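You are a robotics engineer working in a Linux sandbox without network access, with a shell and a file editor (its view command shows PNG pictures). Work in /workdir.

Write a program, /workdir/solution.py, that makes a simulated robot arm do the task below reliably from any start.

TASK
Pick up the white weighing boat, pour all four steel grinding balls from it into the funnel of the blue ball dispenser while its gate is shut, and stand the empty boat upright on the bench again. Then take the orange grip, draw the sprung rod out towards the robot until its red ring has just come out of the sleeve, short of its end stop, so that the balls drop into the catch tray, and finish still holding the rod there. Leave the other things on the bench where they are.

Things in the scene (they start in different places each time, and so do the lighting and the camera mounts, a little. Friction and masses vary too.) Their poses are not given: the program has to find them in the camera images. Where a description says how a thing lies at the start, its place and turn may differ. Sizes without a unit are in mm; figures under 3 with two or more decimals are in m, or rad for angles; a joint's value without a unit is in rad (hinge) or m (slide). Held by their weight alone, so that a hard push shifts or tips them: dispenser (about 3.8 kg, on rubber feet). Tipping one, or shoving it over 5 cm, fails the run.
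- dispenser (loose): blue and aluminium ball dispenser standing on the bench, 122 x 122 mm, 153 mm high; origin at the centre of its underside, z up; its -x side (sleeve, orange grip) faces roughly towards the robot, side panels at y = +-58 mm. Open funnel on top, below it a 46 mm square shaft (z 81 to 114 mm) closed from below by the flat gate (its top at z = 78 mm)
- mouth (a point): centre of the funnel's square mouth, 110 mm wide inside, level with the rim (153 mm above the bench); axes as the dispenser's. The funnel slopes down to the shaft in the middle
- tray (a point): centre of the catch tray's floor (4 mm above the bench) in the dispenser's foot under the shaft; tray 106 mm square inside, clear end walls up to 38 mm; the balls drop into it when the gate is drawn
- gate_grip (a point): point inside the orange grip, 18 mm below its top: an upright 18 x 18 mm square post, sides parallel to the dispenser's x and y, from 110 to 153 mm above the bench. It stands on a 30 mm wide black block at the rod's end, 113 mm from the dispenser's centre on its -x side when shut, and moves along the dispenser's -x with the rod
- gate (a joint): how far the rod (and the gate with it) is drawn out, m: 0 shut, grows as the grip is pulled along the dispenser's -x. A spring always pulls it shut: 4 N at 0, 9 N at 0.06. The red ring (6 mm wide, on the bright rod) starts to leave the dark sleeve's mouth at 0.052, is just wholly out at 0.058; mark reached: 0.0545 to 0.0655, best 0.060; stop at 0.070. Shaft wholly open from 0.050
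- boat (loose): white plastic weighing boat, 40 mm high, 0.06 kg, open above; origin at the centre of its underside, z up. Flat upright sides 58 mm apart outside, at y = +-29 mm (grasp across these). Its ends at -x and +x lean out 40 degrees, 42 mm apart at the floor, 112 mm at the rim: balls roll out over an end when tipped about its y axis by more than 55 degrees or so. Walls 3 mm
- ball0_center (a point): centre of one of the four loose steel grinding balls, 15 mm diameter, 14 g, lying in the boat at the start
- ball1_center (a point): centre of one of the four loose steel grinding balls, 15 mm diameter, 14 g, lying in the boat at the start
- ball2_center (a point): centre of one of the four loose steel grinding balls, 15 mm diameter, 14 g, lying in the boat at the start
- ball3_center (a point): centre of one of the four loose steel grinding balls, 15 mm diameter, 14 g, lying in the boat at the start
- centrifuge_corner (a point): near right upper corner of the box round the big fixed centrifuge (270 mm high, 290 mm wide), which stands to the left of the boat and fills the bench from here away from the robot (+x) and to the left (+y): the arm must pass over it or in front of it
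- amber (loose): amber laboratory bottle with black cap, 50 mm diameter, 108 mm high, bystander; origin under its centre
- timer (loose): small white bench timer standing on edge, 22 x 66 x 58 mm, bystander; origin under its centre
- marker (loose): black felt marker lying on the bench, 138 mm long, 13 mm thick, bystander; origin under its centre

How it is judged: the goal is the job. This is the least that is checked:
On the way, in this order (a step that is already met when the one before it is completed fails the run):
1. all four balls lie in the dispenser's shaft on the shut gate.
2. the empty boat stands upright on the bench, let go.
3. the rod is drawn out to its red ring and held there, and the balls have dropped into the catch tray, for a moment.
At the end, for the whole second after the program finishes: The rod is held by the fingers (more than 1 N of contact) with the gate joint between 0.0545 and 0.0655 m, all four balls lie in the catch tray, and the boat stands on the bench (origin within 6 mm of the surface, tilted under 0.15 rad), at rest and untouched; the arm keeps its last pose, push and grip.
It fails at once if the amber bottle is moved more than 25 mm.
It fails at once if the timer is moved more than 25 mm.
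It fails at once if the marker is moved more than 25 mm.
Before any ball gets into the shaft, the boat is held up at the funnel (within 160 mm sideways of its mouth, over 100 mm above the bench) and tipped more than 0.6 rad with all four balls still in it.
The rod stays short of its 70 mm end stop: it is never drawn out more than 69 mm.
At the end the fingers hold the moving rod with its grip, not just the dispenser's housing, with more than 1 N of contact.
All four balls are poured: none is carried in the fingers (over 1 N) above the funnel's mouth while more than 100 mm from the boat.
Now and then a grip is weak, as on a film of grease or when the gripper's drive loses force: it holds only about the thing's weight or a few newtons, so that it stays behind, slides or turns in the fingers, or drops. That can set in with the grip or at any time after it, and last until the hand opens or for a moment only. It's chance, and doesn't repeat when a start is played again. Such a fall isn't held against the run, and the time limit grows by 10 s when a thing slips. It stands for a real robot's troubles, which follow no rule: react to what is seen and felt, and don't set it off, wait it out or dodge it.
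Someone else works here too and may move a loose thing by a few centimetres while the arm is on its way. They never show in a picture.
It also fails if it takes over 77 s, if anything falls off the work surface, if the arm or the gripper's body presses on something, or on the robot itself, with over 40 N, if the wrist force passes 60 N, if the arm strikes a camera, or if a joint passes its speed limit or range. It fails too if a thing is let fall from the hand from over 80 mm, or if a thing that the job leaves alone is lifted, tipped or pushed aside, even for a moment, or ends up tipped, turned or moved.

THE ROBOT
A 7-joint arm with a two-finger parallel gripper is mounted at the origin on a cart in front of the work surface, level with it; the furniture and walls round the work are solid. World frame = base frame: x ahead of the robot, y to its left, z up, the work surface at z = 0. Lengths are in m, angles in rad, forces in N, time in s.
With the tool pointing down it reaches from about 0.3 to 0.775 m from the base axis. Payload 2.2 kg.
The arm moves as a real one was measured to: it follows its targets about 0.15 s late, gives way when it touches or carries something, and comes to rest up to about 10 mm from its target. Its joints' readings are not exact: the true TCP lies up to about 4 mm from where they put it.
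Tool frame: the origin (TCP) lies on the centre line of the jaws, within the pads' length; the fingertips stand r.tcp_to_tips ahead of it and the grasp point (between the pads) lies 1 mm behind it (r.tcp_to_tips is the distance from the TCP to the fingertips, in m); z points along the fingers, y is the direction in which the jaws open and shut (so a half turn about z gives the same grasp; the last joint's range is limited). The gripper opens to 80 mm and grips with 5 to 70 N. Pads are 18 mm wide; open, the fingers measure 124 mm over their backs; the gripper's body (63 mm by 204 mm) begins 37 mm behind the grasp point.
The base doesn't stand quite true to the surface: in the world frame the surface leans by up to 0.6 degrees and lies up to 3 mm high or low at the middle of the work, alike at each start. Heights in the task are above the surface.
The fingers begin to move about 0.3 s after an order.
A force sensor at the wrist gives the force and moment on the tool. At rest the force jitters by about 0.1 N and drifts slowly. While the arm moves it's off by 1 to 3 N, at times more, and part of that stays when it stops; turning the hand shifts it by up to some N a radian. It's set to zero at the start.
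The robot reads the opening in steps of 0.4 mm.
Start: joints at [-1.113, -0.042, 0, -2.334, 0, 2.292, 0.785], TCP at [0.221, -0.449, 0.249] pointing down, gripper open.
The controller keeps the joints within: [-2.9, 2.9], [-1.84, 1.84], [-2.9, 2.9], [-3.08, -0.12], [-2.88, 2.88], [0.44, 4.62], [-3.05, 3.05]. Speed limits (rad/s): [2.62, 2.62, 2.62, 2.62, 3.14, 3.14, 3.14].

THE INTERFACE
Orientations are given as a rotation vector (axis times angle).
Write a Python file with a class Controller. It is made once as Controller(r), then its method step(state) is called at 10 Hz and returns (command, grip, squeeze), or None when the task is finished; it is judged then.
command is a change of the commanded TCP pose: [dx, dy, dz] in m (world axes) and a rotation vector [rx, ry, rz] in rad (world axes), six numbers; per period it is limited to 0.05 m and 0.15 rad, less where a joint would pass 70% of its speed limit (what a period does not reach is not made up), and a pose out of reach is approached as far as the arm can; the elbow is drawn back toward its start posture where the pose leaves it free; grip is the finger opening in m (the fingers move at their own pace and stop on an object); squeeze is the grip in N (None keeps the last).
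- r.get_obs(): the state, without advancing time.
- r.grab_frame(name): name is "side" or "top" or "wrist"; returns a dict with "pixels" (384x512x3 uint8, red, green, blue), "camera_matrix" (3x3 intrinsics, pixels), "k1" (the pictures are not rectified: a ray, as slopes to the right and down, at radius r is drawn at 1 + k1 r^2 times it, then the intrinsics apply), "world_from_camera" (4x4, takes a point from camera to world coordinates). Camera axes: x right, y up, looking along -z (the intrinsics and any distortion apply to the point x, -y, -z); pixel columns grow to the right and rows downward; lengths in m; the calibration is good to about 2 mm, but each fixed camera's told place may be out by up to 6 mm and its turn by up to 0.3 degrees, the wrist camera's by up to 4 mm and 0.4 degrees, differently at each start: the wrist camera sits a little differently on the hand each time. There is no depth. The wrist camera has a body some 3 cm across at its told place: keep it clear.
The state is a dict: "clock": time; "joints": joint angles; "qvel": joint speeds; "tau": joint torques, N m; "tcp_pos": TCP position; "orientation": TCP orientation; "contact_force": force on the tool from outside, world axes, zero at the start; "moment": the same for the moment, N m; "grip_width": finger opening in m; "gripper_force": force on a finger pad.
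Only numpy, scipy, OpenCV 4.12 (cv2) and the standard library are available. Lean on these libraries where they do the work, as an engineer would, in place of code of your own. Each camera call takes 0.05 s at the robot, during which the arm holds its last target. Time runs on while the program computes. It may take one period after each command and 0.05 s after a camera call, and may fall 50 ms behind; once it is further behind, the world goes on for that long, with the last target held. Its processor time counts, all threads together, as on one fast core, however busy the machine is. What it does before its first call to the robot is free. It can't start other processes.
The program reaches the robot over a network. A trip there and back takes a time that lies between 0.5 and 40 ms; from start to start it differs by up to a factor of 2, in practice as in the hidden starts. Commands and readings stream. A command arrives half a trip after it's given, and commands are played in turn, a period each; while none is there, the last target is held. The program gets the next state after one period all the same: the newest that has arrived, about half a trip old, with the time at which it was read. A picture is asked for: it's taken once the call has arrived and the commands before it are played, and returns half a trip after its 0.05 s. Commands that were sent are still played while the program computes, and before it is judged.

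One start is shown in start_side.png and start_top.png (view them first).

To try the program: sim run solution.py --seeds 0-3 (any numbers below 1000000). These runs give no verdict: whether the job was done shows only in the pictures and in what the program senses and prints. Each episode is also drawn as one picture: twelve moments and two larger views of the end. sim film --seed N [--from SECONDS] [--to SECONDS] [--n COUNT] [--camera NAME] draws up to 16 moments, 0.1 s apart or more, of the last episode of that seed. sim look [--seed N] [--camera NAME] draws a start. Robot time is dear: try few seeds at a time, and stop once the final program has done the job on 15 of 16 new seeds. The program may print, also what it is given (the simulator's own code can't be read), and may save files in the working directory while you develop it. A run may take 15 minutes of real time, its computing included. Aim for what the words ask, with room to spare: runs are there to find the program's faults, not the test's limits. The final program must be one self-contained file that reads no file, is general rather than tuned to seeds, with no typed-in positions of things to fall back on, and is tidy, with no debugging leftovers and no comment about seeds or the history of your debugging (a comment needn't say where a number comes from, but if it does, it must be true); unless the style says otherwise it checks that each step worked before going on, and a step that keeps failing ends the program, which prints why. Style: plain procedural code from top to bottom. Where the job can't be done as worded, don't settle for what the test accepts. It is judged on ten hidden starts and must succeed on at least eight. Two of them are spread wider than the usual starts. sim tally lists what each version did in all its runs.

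View /workdir/start_side.png

View /workdir/start_top.png

```bash
cd /workdir; ls -la; sim --help; sim run --help; sim look --help; sim film --help; nproc; python -c "import cv2,scipy,numpy;print(cv2.__version__,scipy.__version__,numpy.__version__)"
```

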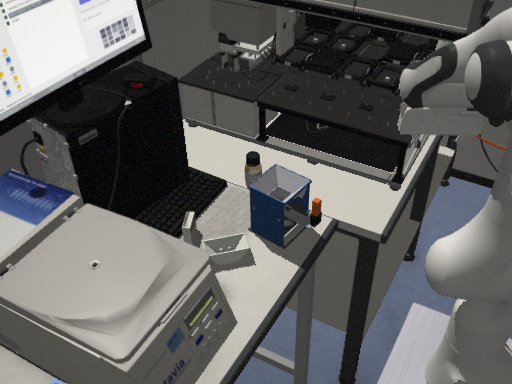

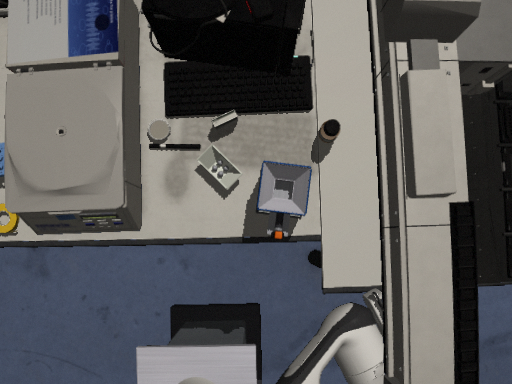

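```text
total 628
drwxr-xr-x  3 agent agent   4096 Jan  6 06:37 .
drwxr-xr-x 23 root  root    4096 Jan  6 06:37 ..
drwxr-xr-x  2 agent agent   4096 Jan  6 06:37 pics
-rw-r--r--  1 agent agent 340824 Jan  1  1970 start_side.png
-rw-r--r--  1 agent agent 283508 Jan  1  1970 start_top.png
usage: sim [-h] {run,look,film,tally} ...

positional arguments:
  {run,look,film,tally}

options:
  -h, --help            show this help message and exit
usage: sim run [-h] [--seeds SEEDS] [--film] program

positional arguments:
  program

options:
  -h, --help     show this help message and exit
  --seeds SEEDS
  --film
usage: sim look [-h] [--seed SEED] [--camera CAMERA]

options:
  -h, --help       show this help message and exit
  --seed SEED
  --camera CAMERA
usage: sim film [-h] [--seed SEED] [--from START] [--to STOP] [--n N]
                [--camera CAMERA]

options:
  -h, --help       show this help message and exit
  --seed SEED
  --from START
  --to STOP
  --n N
  --camera CAMERA
4
4.12.0 1.16.1 2.3.5
```

```bash
cd /workdir; for s in 0 1 2 3 4 5; do sim look --seed $s --camera top; done; sim look --seed 0; sim look --seed 0 --camera wrist; ls -la pics; sim tally
```

```text
picture: /workdir/pics/look_1.png
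picture: /workdir/pics/look_2.png
picture: /workdir/pics/look_3.png
picture: /workdir/pics/look_4.png
picture: /workdir/pics/look_5.png
picture: /workdir/pics/look_6.png
picture: /workdir/pics/look_7.png
picture: /workdir/pics/look_8.png
total 2232
drwxr-xr-x 2 agent agent   4096 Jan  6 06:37 .
drwxr-xr-x 3 agent agent   4096 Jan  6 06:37 ..
-rw-r--r-- 1 agent agent 275871 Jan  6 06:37 look_1.png
-rw-r--r-- 1 agent agent 277949 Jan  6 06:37 look_2.png
-rw-r--r-- 1 agent agent 283804 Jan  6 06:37 look_3.png
-rw-r--r-- 1 agent agent 279229 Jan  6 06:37 look_4.png
-rw-r--r-- 1 agent agent 281334 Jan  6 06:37 look_5.png
-rw-r--r-- 1 agent agent 280994 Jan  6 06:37 look_6.png
-rw-r--r-- 1 agent agent 336051 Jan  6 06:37 look_7.png
-rw-r--r-- 1 agent agent 245689 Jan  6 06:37 look_8.png
no runs yet
```

```bash
cd /workdir; for s in 6 7 8 9 10 11; do sim look --seed $s --camera top; done; python -c "
import cv2,numpy as np
L=[cv2.imread(f'pics/look_{i}.png') for i in [1,2,3,4,5,6,9,10,11,12,13,14]]
print(L[0].shape)
L=[cv2.resize(l[60:280,110:390],None,fx=1.7,fy=1.7,interpolation=cv2.INTER_CUBIC) for l in L]
cv2.imwrite('m.png',np.vstack([np.hstack(L[i:i+4]) for i in (0,4,8)]))"
```

View /workdir/m.png

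View /workdir/pics/look_8.png

```text
picture: /workdir/pics/look_9.png
picture: /workdir/pics/look_10.png
picture: /workdir/pics/look_11.png
picture: /workdir/pics/look_12.png
picture: /workdir/pics/look_13.png
picture: /workdir/pics/look_14.png
(384, 512, 3)
```

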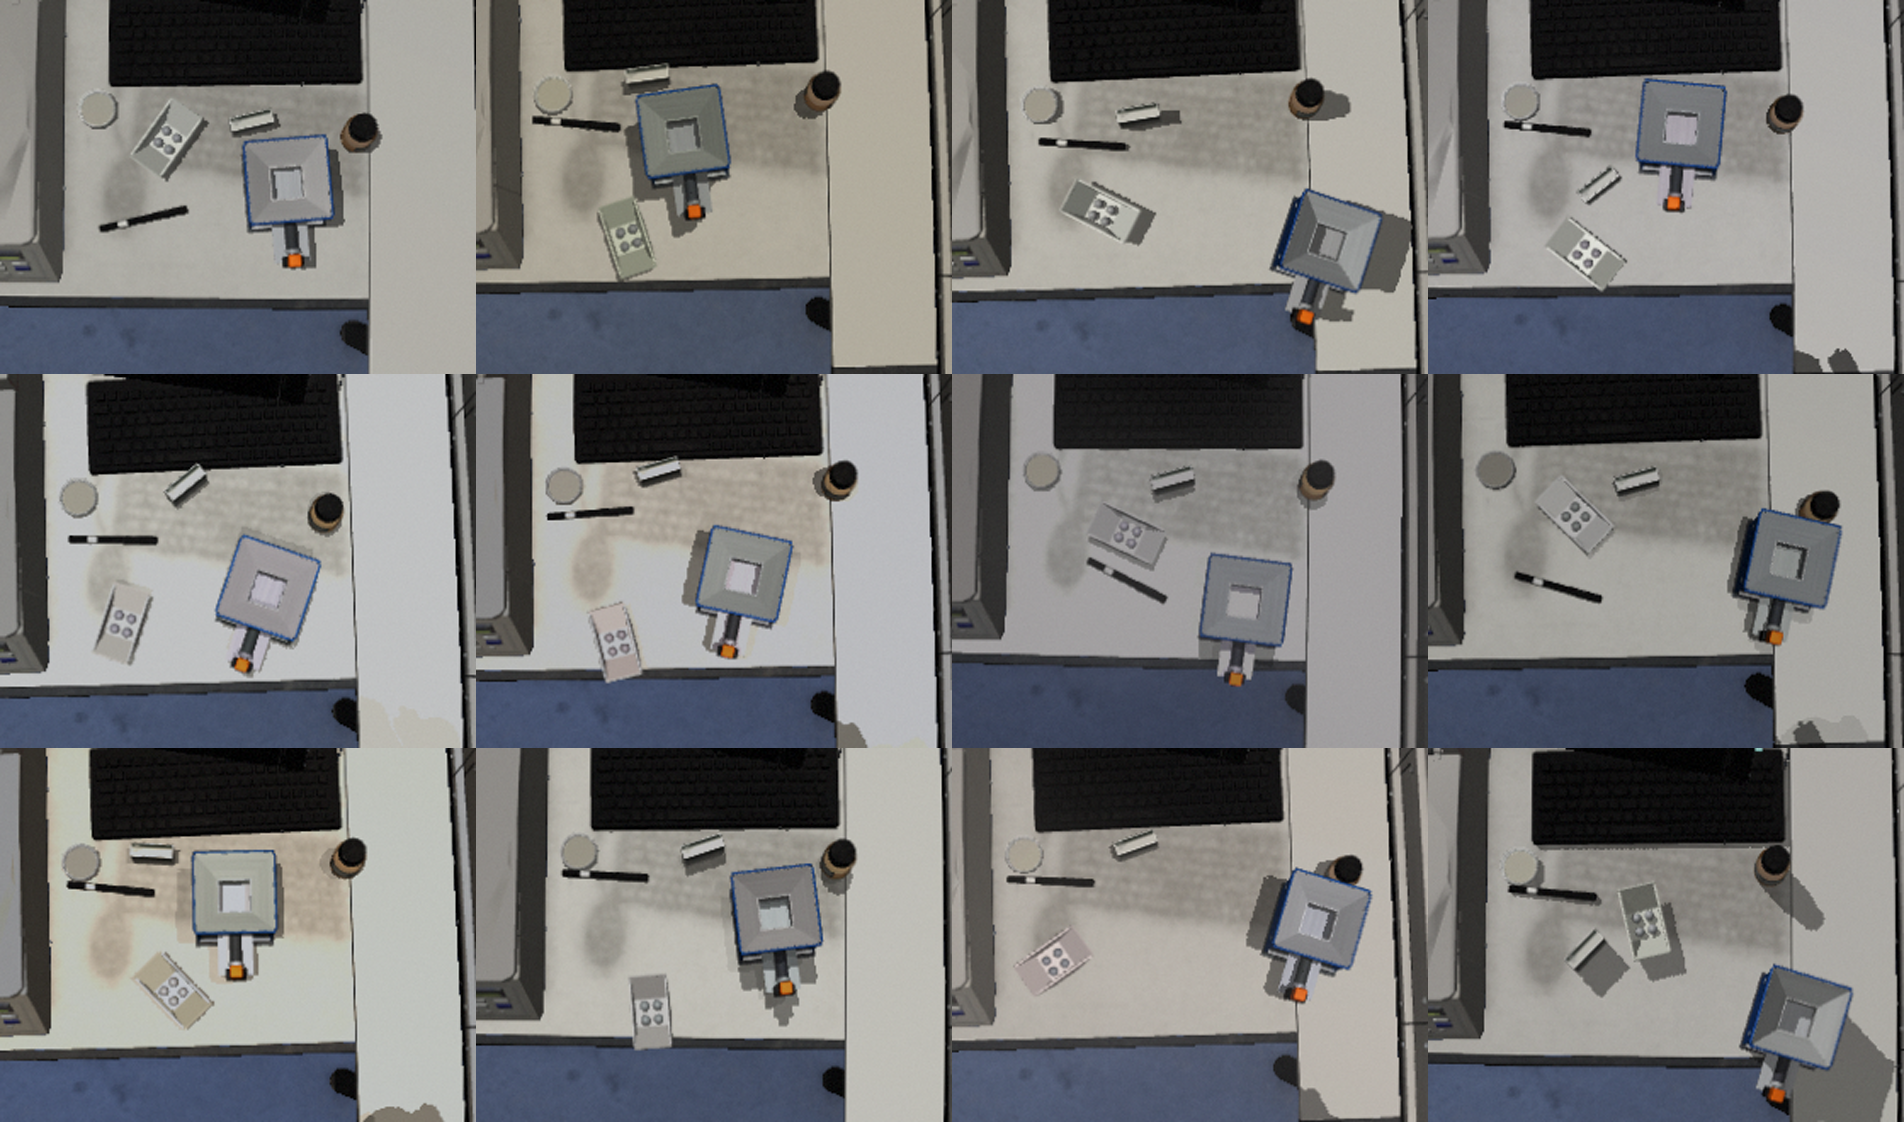

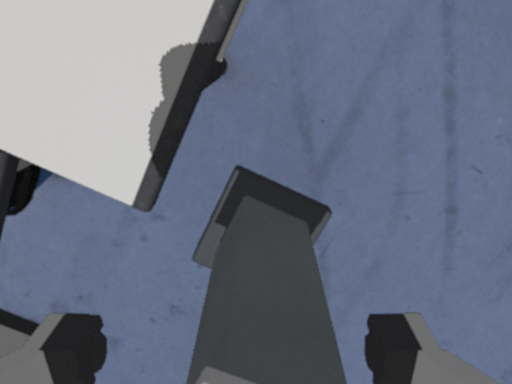

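```bash
cd /workdir; mkdir -p data; cat > probe0.py <<'E'
import numpy as np, pickle, time, os
class Controller:
    def __init__(s,r):
        s.r=r
    def step(s,st):
        np.set_printoptions(precision=4,suppress=True)
        d={n:s.r.grab_frame(n) for n in ('top','side','wrist')}
        d['state']=st
        pickle.dump(d,open('/workdir/data/start_%d.pkl'%time.time_ns(),'wb'))
        print(st, s.r.tcp_to_tips, [a for a in dir(s.r) if a[0]!='_'])
        for n in ('top','side','wrist'):
            print(n,{k:v for k,v in d[n].items() if k!='pixels'})
        return None
E
time sim run probe0.py --seeds 0-1; ls data pics
```

```text
seed 0: ran (1.47 s)
  peaks (forces smoothed over 0.04 s; joint_speed as a share of its limit): {'wrist_N': 0.04, 'joint_speed': 0.0}
  printed:
    {'clock': 0.0, 'joints': array([-1.1131, -0.0426,  0.0001, -2.3372, -0.    ,  2.2922,  0.7854]), 'qvel': array([-0.0033, -0.001 , -0.0024,  0.0001,  0.0015,  0.0052,  0.0006]), 'tau': array([  0.1097, -27.0036,   0.0773,  21.3306,   0.4713,   2.4564,
             0.0404]), 'tcp_pos': array([ 0.2205, -0.4475,  0.2483]), 'orientation': array([-2.6665,  1.6588,  0.0032]), 'contact_force': array([0., 0., 0.]), 'moment': array([-0.0016, -0.001 , -0.0024]), 'gripper_force': 0.0, 'grip_width': 0.080514} 0.008 ['Unreachable', 'get_obs', 'grab_frame', 'tcp_to_tips']
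    top {'camera_matrix': array([[563.5808,   0.    , 252.6434],
           [  0.    , 563.5808, 184.2343],
           [  0.    ,   0.    ,   1.    ]]), 'k1': -0.18495031768041398, 'world_from_camera': array([[ 0.0027,  0.9972, -0.0751,  0.4628],
           [-1.    ,  0.003 ,  0.0039, -0.1384],
           [ 0.0042,  0.0751,  0.9972,  1.4843],
           [ 0.    ,  0.    ,  0.    ,  1.    ]])}
    side {'camera_matrix': array([[551.6932,   0.    , 266.5395],
           [  0.    , 551.6932, 191.4386],
           [  0.    ,   0.    ,   1.    ]]), 'k1': -0.08826605217268702, 'world_from_camera': array([[-0.8761,  0.2933, -0.3827,  0.0325],
           [-0.4821, -0.5455,  0.6856,  0.7393],
           [-0.0076,  0.7851,  0.6193,  0.9954],
           [ 0.    ,  0.    ,  0.    ,  1.    ]])}
    wrist {'camera_matrix': array([[377.4218,   0.    , 262.7375],
           [  0.    , 377.4218, 191.8423],
           [  0.    ,   0.    ,   1.    ]]), 'k1': -0.06844823773380632, 'world_from_camera': array([[-0.8967,  0.4126,  0.1604,  0.2459],
           [-0.4426, -0.8358, -0.3248, -0.5226],
           [ 0.    , -0.3623,  0.9321,  0.3322],
           [ 0.    ,  0.    ,  0.    ,  1.    ]])}
seed 1: ran (1.47 s)
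  peaks (forces smoothed over 0.04 s; joint_speed as a share of its limit): {'wrist_N': 0.04, 'joint_speed': 0.0}
  printed:
    {'clock': 0.0, 'joints': array([-1.1131, -0.0426,  0.0001, -2.3372,  0.    ,  2.2923,  0.7854]), 'qvel': array([-0.0028,  0.0002,  0.0038,  0.0029,  0.0019,  0.0027,  0.0015]), 'tau': array([  0.1103, -26.9997,   0.0792,  21.3353,   0.4748,   2.4579,
             0.0404]), 'tcp_pos': array([ 0.2205, -0.4475,  0.2483]), 'orientation': array([-2.6665,  1.6588,  0.0032]), 'contact_force': array([0., 0., 0.]), 'moment': array([ 0.0024, -0.0054,  0.0016]), 'gripper_force': 0.0, 'grip_width': 0.080514} 0.008 ['Unreachable', 'get_obs', 'grab_frame', 'tcp_to_tips']
    top {'camera_matrix': array([[563.5808,   0.    , 252.6434],
           [  0.    , 563.5808, 184.2343],
           [  0.    ,   0.    ,   1.    ]]), 'k1': -0.18495031768041398, 'world_from_camera': array([[-0.0193,  0.9985, -0.0506,  0.4626],
           [-0.9998, -0.0188,  0.0091, -0.1491],
           [ 0.0081,  0.0507,  0.9987,  1.4799],
           [ 0.    ,  0.    ,  0.    ,  1.    ]])}
    side {'camera_matrix': array([[551.6932,   0.    , 266.5395],
           [  0.    , 551.6932, 191.4386],
           [  0.    ,   0.    ,   1.    ]]), 'k1': -0.08826605217268702, 'world_from_camera': array([[-0.8849,  0.2938, -0.3614,  0.0502],
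           [-0.4658, -0.5608,  0.6845,  0.7444],
           [-0.0016,  0.7741,  0.6331,  1.0185],
           [ 0.    ,  0.    ,  0.    ,  1.    ]])}
    wrist {'camera_matrix': array([[377.4218,   0.    , 262.7375],
           [  0.    , 377.4218, 191.8423],
           [  0.    ,   0.    ,   1.    ]]), 'k1': -0.06844823773380632, 'world_from_camera': array([[-0.8967,  0.4126,  0.1604,  0.2459],
           [-0.4426, -0.8358, -0.3248, -0.5226],
           [ 0.    , -0.3623,  0.9321,  0.3322],
           [ 0.    ,  0.    ,  0.    ,  1.    ]])}
2 run
data:
start_1799217478744966214.pkl
start_1799217478764558338.pkl

pics:
look_1.png
look_10.png
look_11.png
look_12.png
look_13.png
look_14.png
look_2.png
look_3.png
look_4.png
look_5.png
look_6.png
look_7.png
look_8.png
look_9.png

real	0m2.143s
user	0m0.019s
sys	0m0.008s
```

```bash
cd /workdir; cat > util.py <<'E'
import numpy as np, cv2, pickle, glob
from scipy.spatial.transform import Rotation as Rot
np.set_printoptions(precision=4,suppress=True,linewidth=150)
def project(f,P):
    T=f['world_from_camera'];K=f['camera_matrix']
    c=(np.asarray(P,float)-T[:3,3])@T[:3,:3]
    x=c[...,0]/-c[...,2];y=c[...,1]/c[...,2]
    g=1+f['k1']*(x*x+y*y)
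    return np.stack([K[0,0]*x*g+K[0,2],K[1,1]*y*g+K[1,2]],-1)
def ortho(f,z,x0=.2,x1=.9,y0=-.55,y1=.4,res=.001):
    X,Y=np.meshgrid(np.arange(x1,x0,-res),np.arange(y1,y0,-res),indexing='ij')
    uv=project(f,np.stack([X,Y,np.full_like(X,z)],-1)).astype(np.float32)
    return cv2.remap(f['pixels'],uv[...,0],uv[...,1],cv2.INTER_CUBIC)
E
python -c "
from util import *
d=pickle.load(open(sorted(glob.glob('data/start*'))[0],'rb'))
s=d['state'];R=Rot.from_rotvec(s['orientation']).as_matrix();T=d['wrist']['world_from_camera']
print(R);print(R.T@(T[:3,3]-s['tcp_pos']));print(R.T@T[:3,:3])
o=ortho(d['top'],0,0.0,1.0,-.8,.6)[...,::-1].copy()
for x in np.arange(0,1.01,.1):
  cv2.line(o,(0,int((1-x)*1000)),(1400,int((1-x)*1000)),(0,255,0));cv2.putText(o,'%.1f'%x,(0,int((1-x)*1000)),0,.5,(0,0,255))
for y in np.arange(-.8,.61,.1):
  cv2.line(o,(int((.6-y)*1000),0),(int((.6-y)*1000),1000),(0,255,0));cv2.putText(o,'%.1f'%y,(int((.6-y)*1000),20),0,.5,(0,0,255))
cv2.imwrite('m.png',o)
cv2.imwrite('m2.png',cv2.resize(d['side']['pixels'][...,::-1],None,fx=3,fy=3,interpolation=cv2.INTER_CUBIC))
"
```

View /workdir/m.png

View /workdir/m2.png

```text
[[ 0.442  -0.897  -0.0011]
 [-0.897  -0.442   0.0022]
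 [-0.0024  0.     -1.    ]]
[ 0.0784  0.0104 -0.084 ]
[[ 0.0007  0.9329  0.36  ]
 [ 1.     -0.0007 -0.0003]
 [-0.      0.36   -0.9329]]
```

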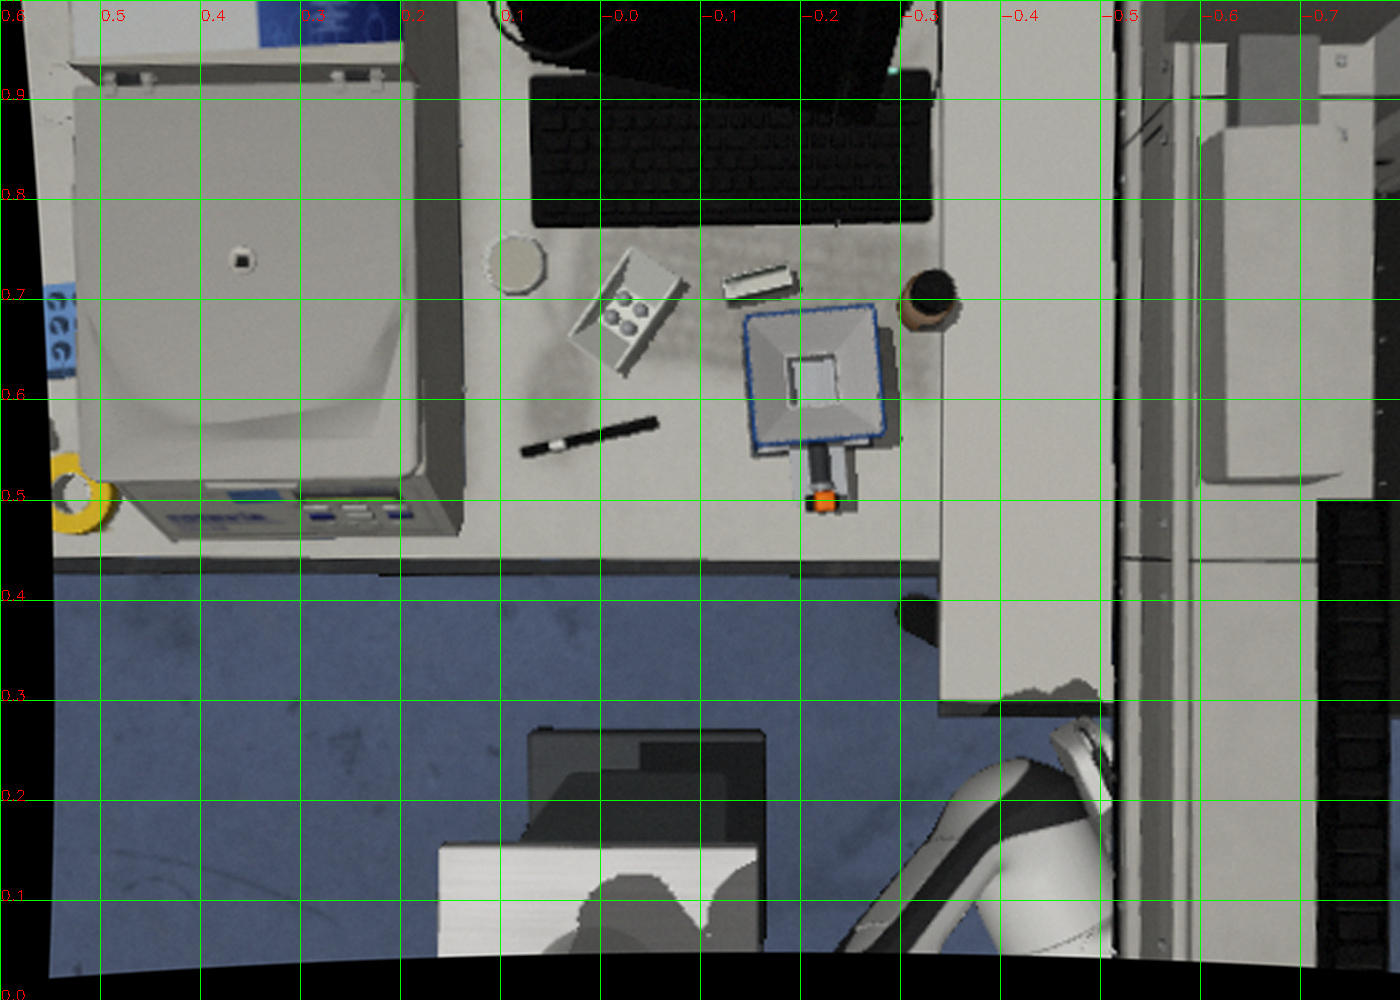

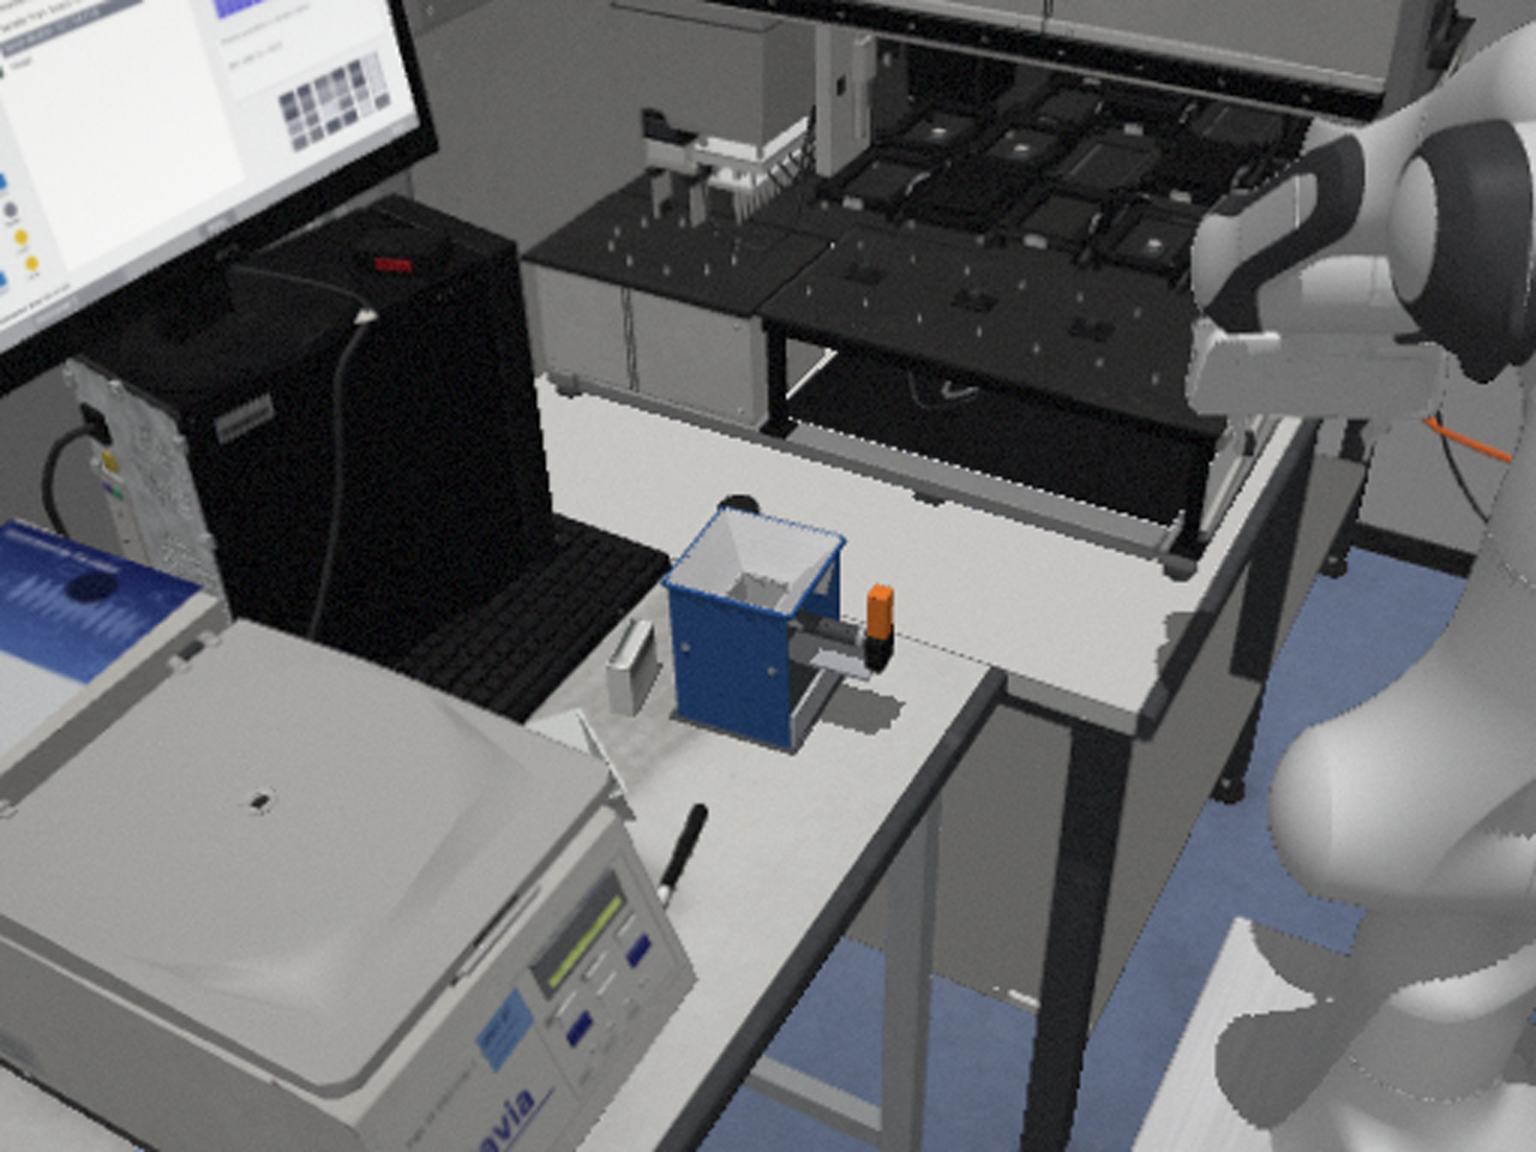

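```bash
cd /workdir; mkdir -p looks; for s in $(seq 0 83); do p=$(sim look --seed $s --camera top | sed 's/picture: //'); mv $p looks/top_$s.png; done; python -c "
import cv2,numpy as np
for k in (0,1):
  L=[]
  for i in range(12+36*k,48+36*k):
    l=cv2.resize(cv2.imread(f'looks/top_{i}.png')[80:270,110:380],None,fx=1.2,fy=1.2,interpolation=cv2.INTER_CUBIC);cv2.putText(l,str(i),(5,20),0,.7,(0,255,0),2);L.append(l)
  cv2.imwrite(f'm{k}.png',np.vstack([np.hstack(L[i:i+6]) for i in range(0,36,6)]))"
```

View /workdir/m0.png

View /workdir/m1.png

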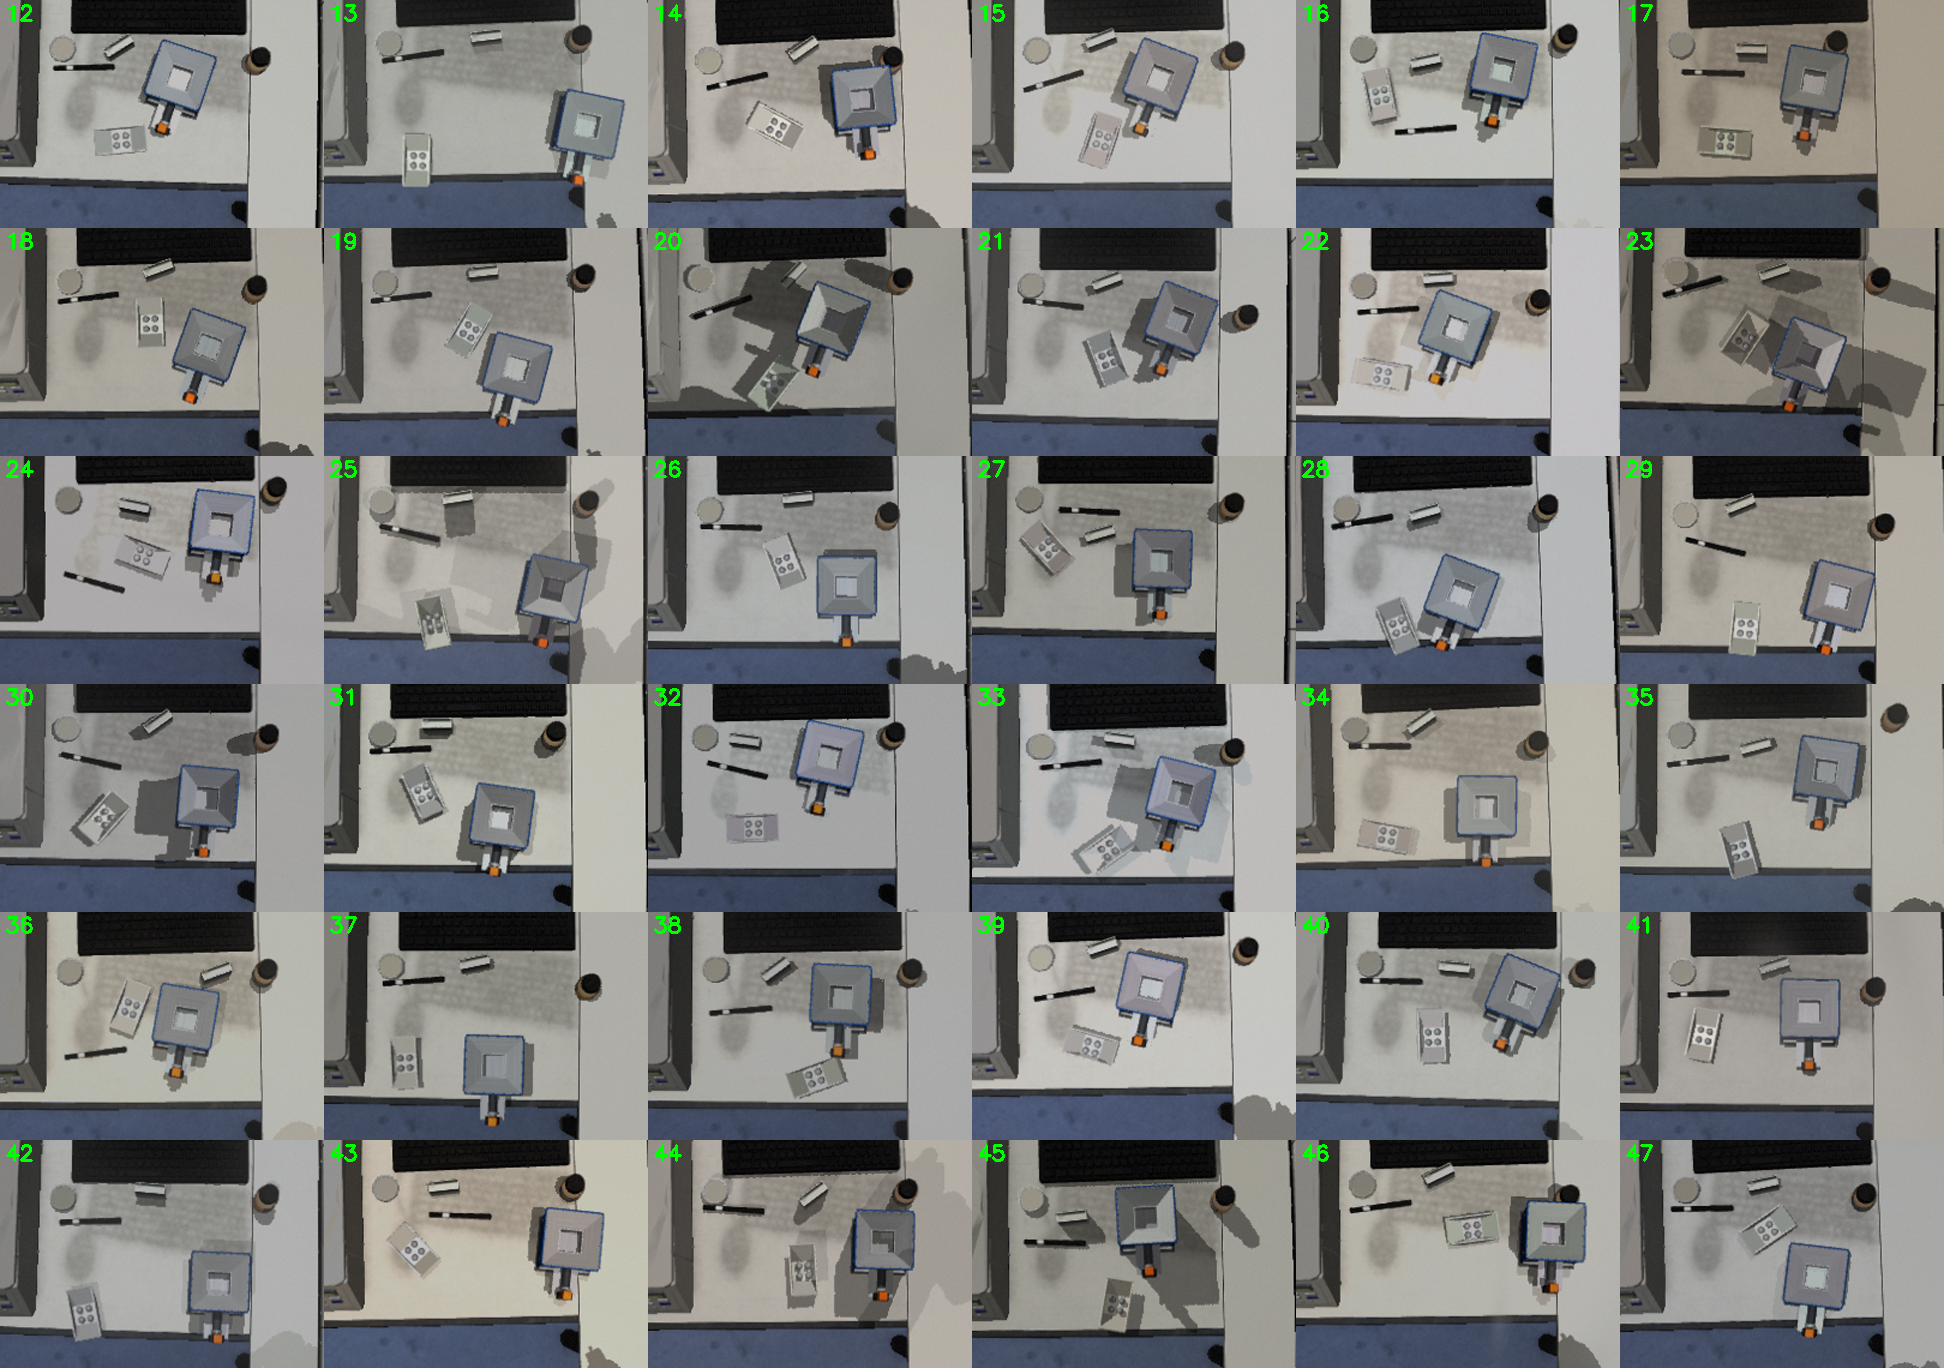

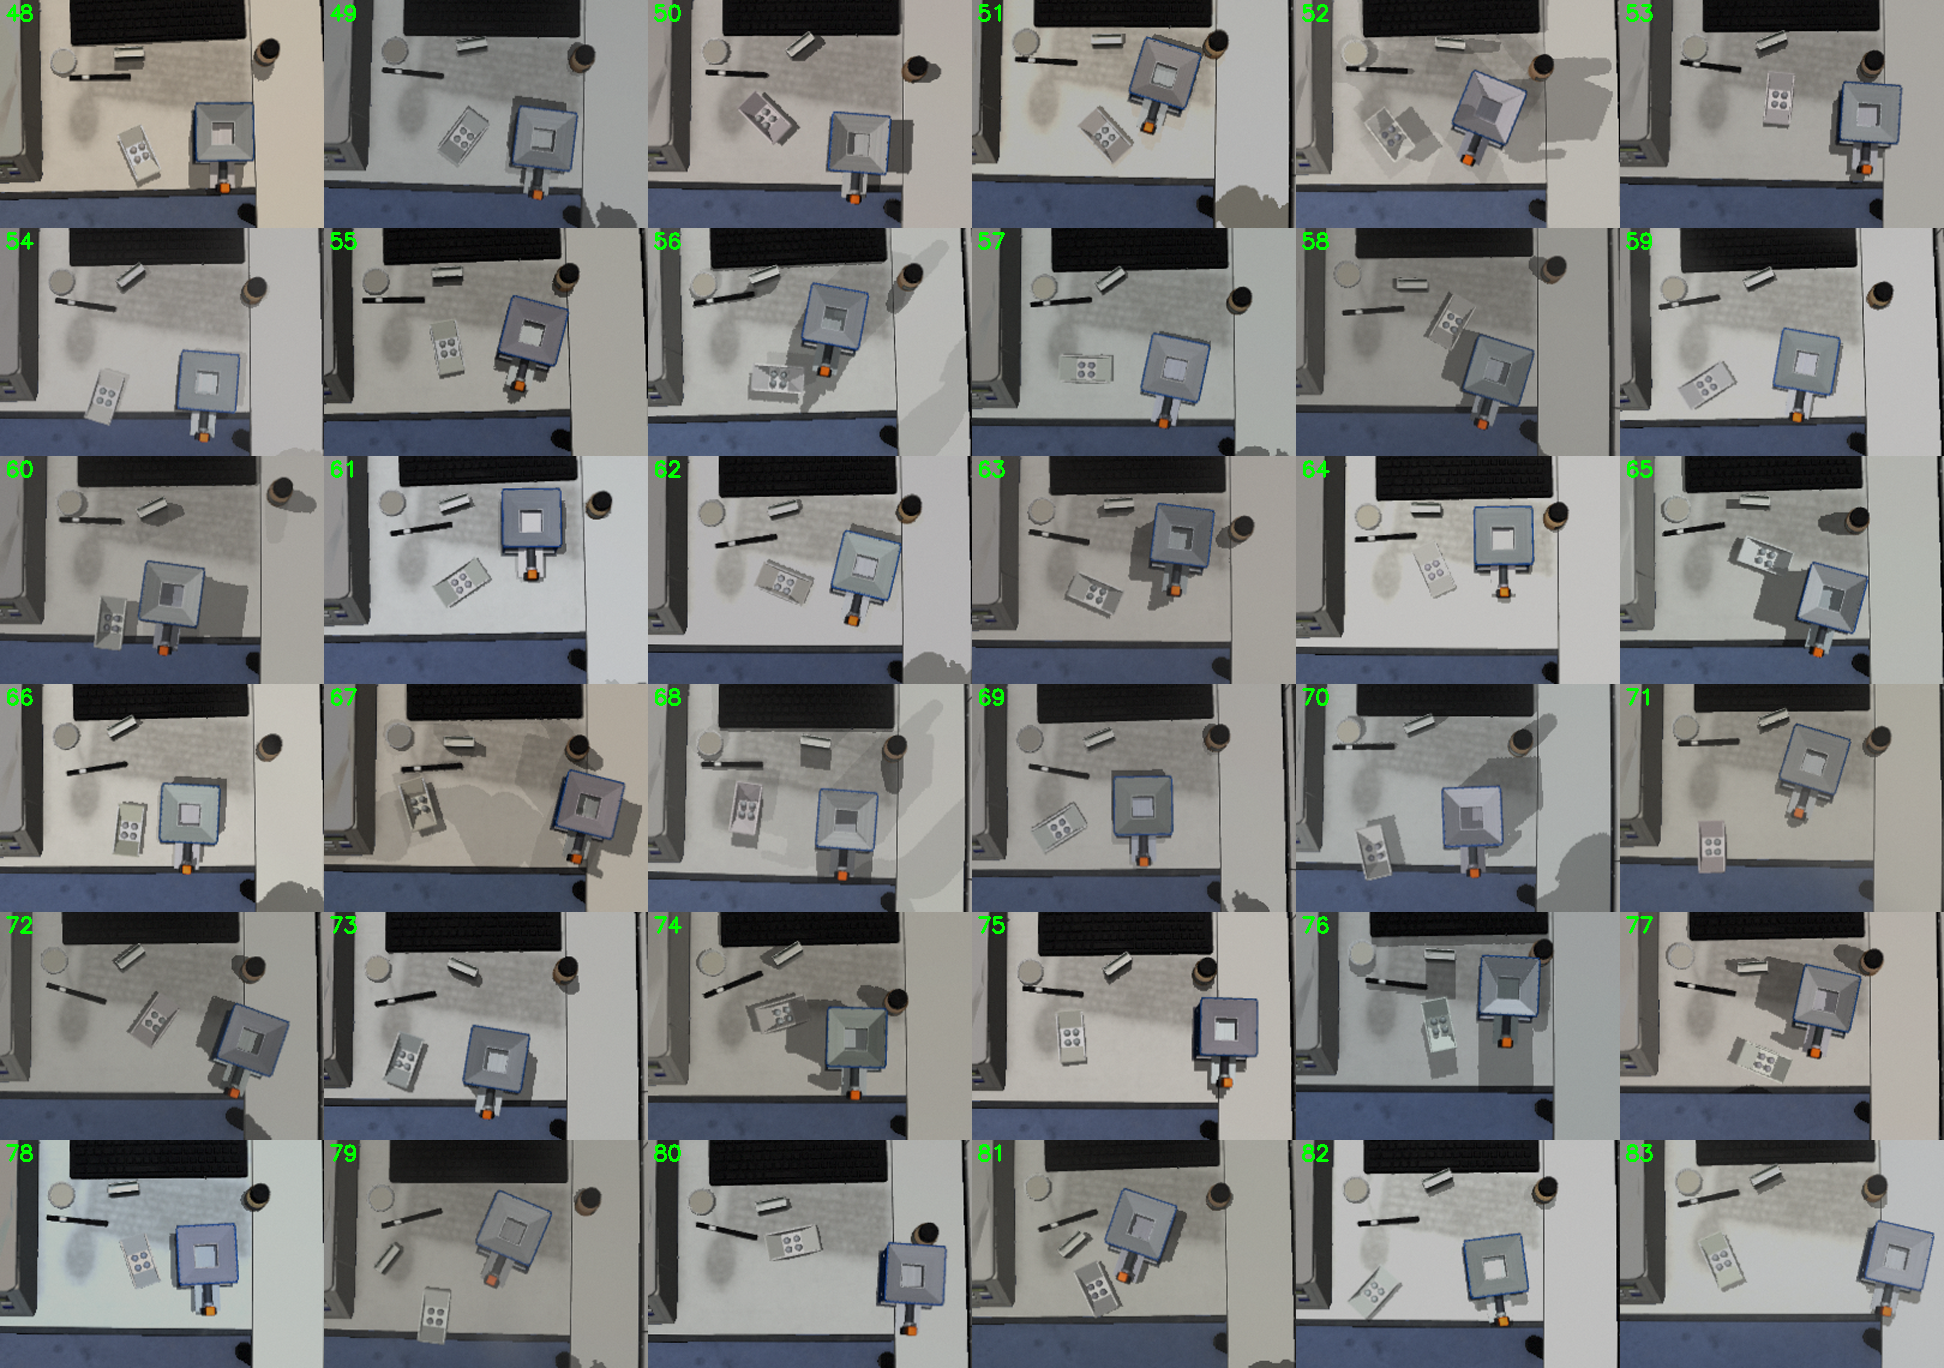

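```bash
cd /workdir; cat > reg.py <<'E'
# approximate calibration for the 'look' pictures: register them to the calibrated picture of seed 0
from util import *
from scipy.optimize import least_squares
d=pickle.load(open(sorted(glob.glob('data/start*'))[0],'rb'))['top']
sift=cv2.SIFT_create(contrastThreshold=0.015)
def feat(p):
    g=cv2.createCLAHE(3).apply(cv2.cvtColor(p,cv2.COLOR_RGB2GRAY));return sift.detectAndCompute(cv2.resize(g,None,fx=2,fy=2),None)
k0,d0=feat(d['pixels'])
def back(f,uv,z):
    n=cv2.undistortPoints(uv[:,None].astype(float),f['camera_matrix'],np.array([f['k1'],0,0,0]))[:,0]
    T=f['world_from_camera'];r=np.c_[n[:,0],-n[:,1],-np.ones(len(n))]@T[:3,:3].T
    return T[:3,3]+r*((z-T[2,3])/r[:,2])[:,None]
out={}
for s in range(84):
    p=cv2.imread(f'looks/top_{s}.png')[...,::-1].copy();k,de=feat(p)
    m=[a for a,b in cv2.BFMatcher().knnMatch(d0,de,k=2) if a.distance<.75*b.distance]
    u0=np.array([k0[a.queryIdx].pt for a in m])/2-.25;u1=np.array([k[a.trainIdx].pt for a in m])/2-.25
    P=back(d,u0,0.05)
    def fr(x):
        T=d['world_from_camera'].copy();T[:3,:3]=Rot.from_rotvec(x[:3]).as_matrix()@T[:3,:3];T[2,3]+=x[3];return dict(d,world_from_camera=T,pixels=p)
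    x=np.zeros(4)
    for sc in(8,2,.7): x=least_squares(lambda x:(project(fr(x),P)-u1).ravel(),x,loss='cauchy',f_scale=sc).x
    out[s]=fr(x)
pickle.dump(out,open('data/tops.pkl','wb'))
A=np.mean([ortho(f,0,.35,.85,-.4,.3).astype(float) for f in out.values()],0)
cv2.imwrite('m.png',cv2.resize(A[...,::-1],None,fx=1.5,fy=1.5))
L=[cv2.resize(ortho(out[s],0.04,.42,.78,-.25,.15)[...,::-1],None,fx=1.2,fy=1.2) for s in (20,23,25,33,52,56,64,67,79,81,36,60)]
cv2.imwrite('m2.png',np.vstack([np.hstack(L[i:i+4]) for i in (0,4,8)]))
E
python reg.py
```

View /workdir/m.png

View /workdir/m2.png

```text
[ WARN:0@22.079] global loadsave.cpp:1063 imwrite_ Unsupported depth image for selected encoder is fallbacked to CV_8U.
```

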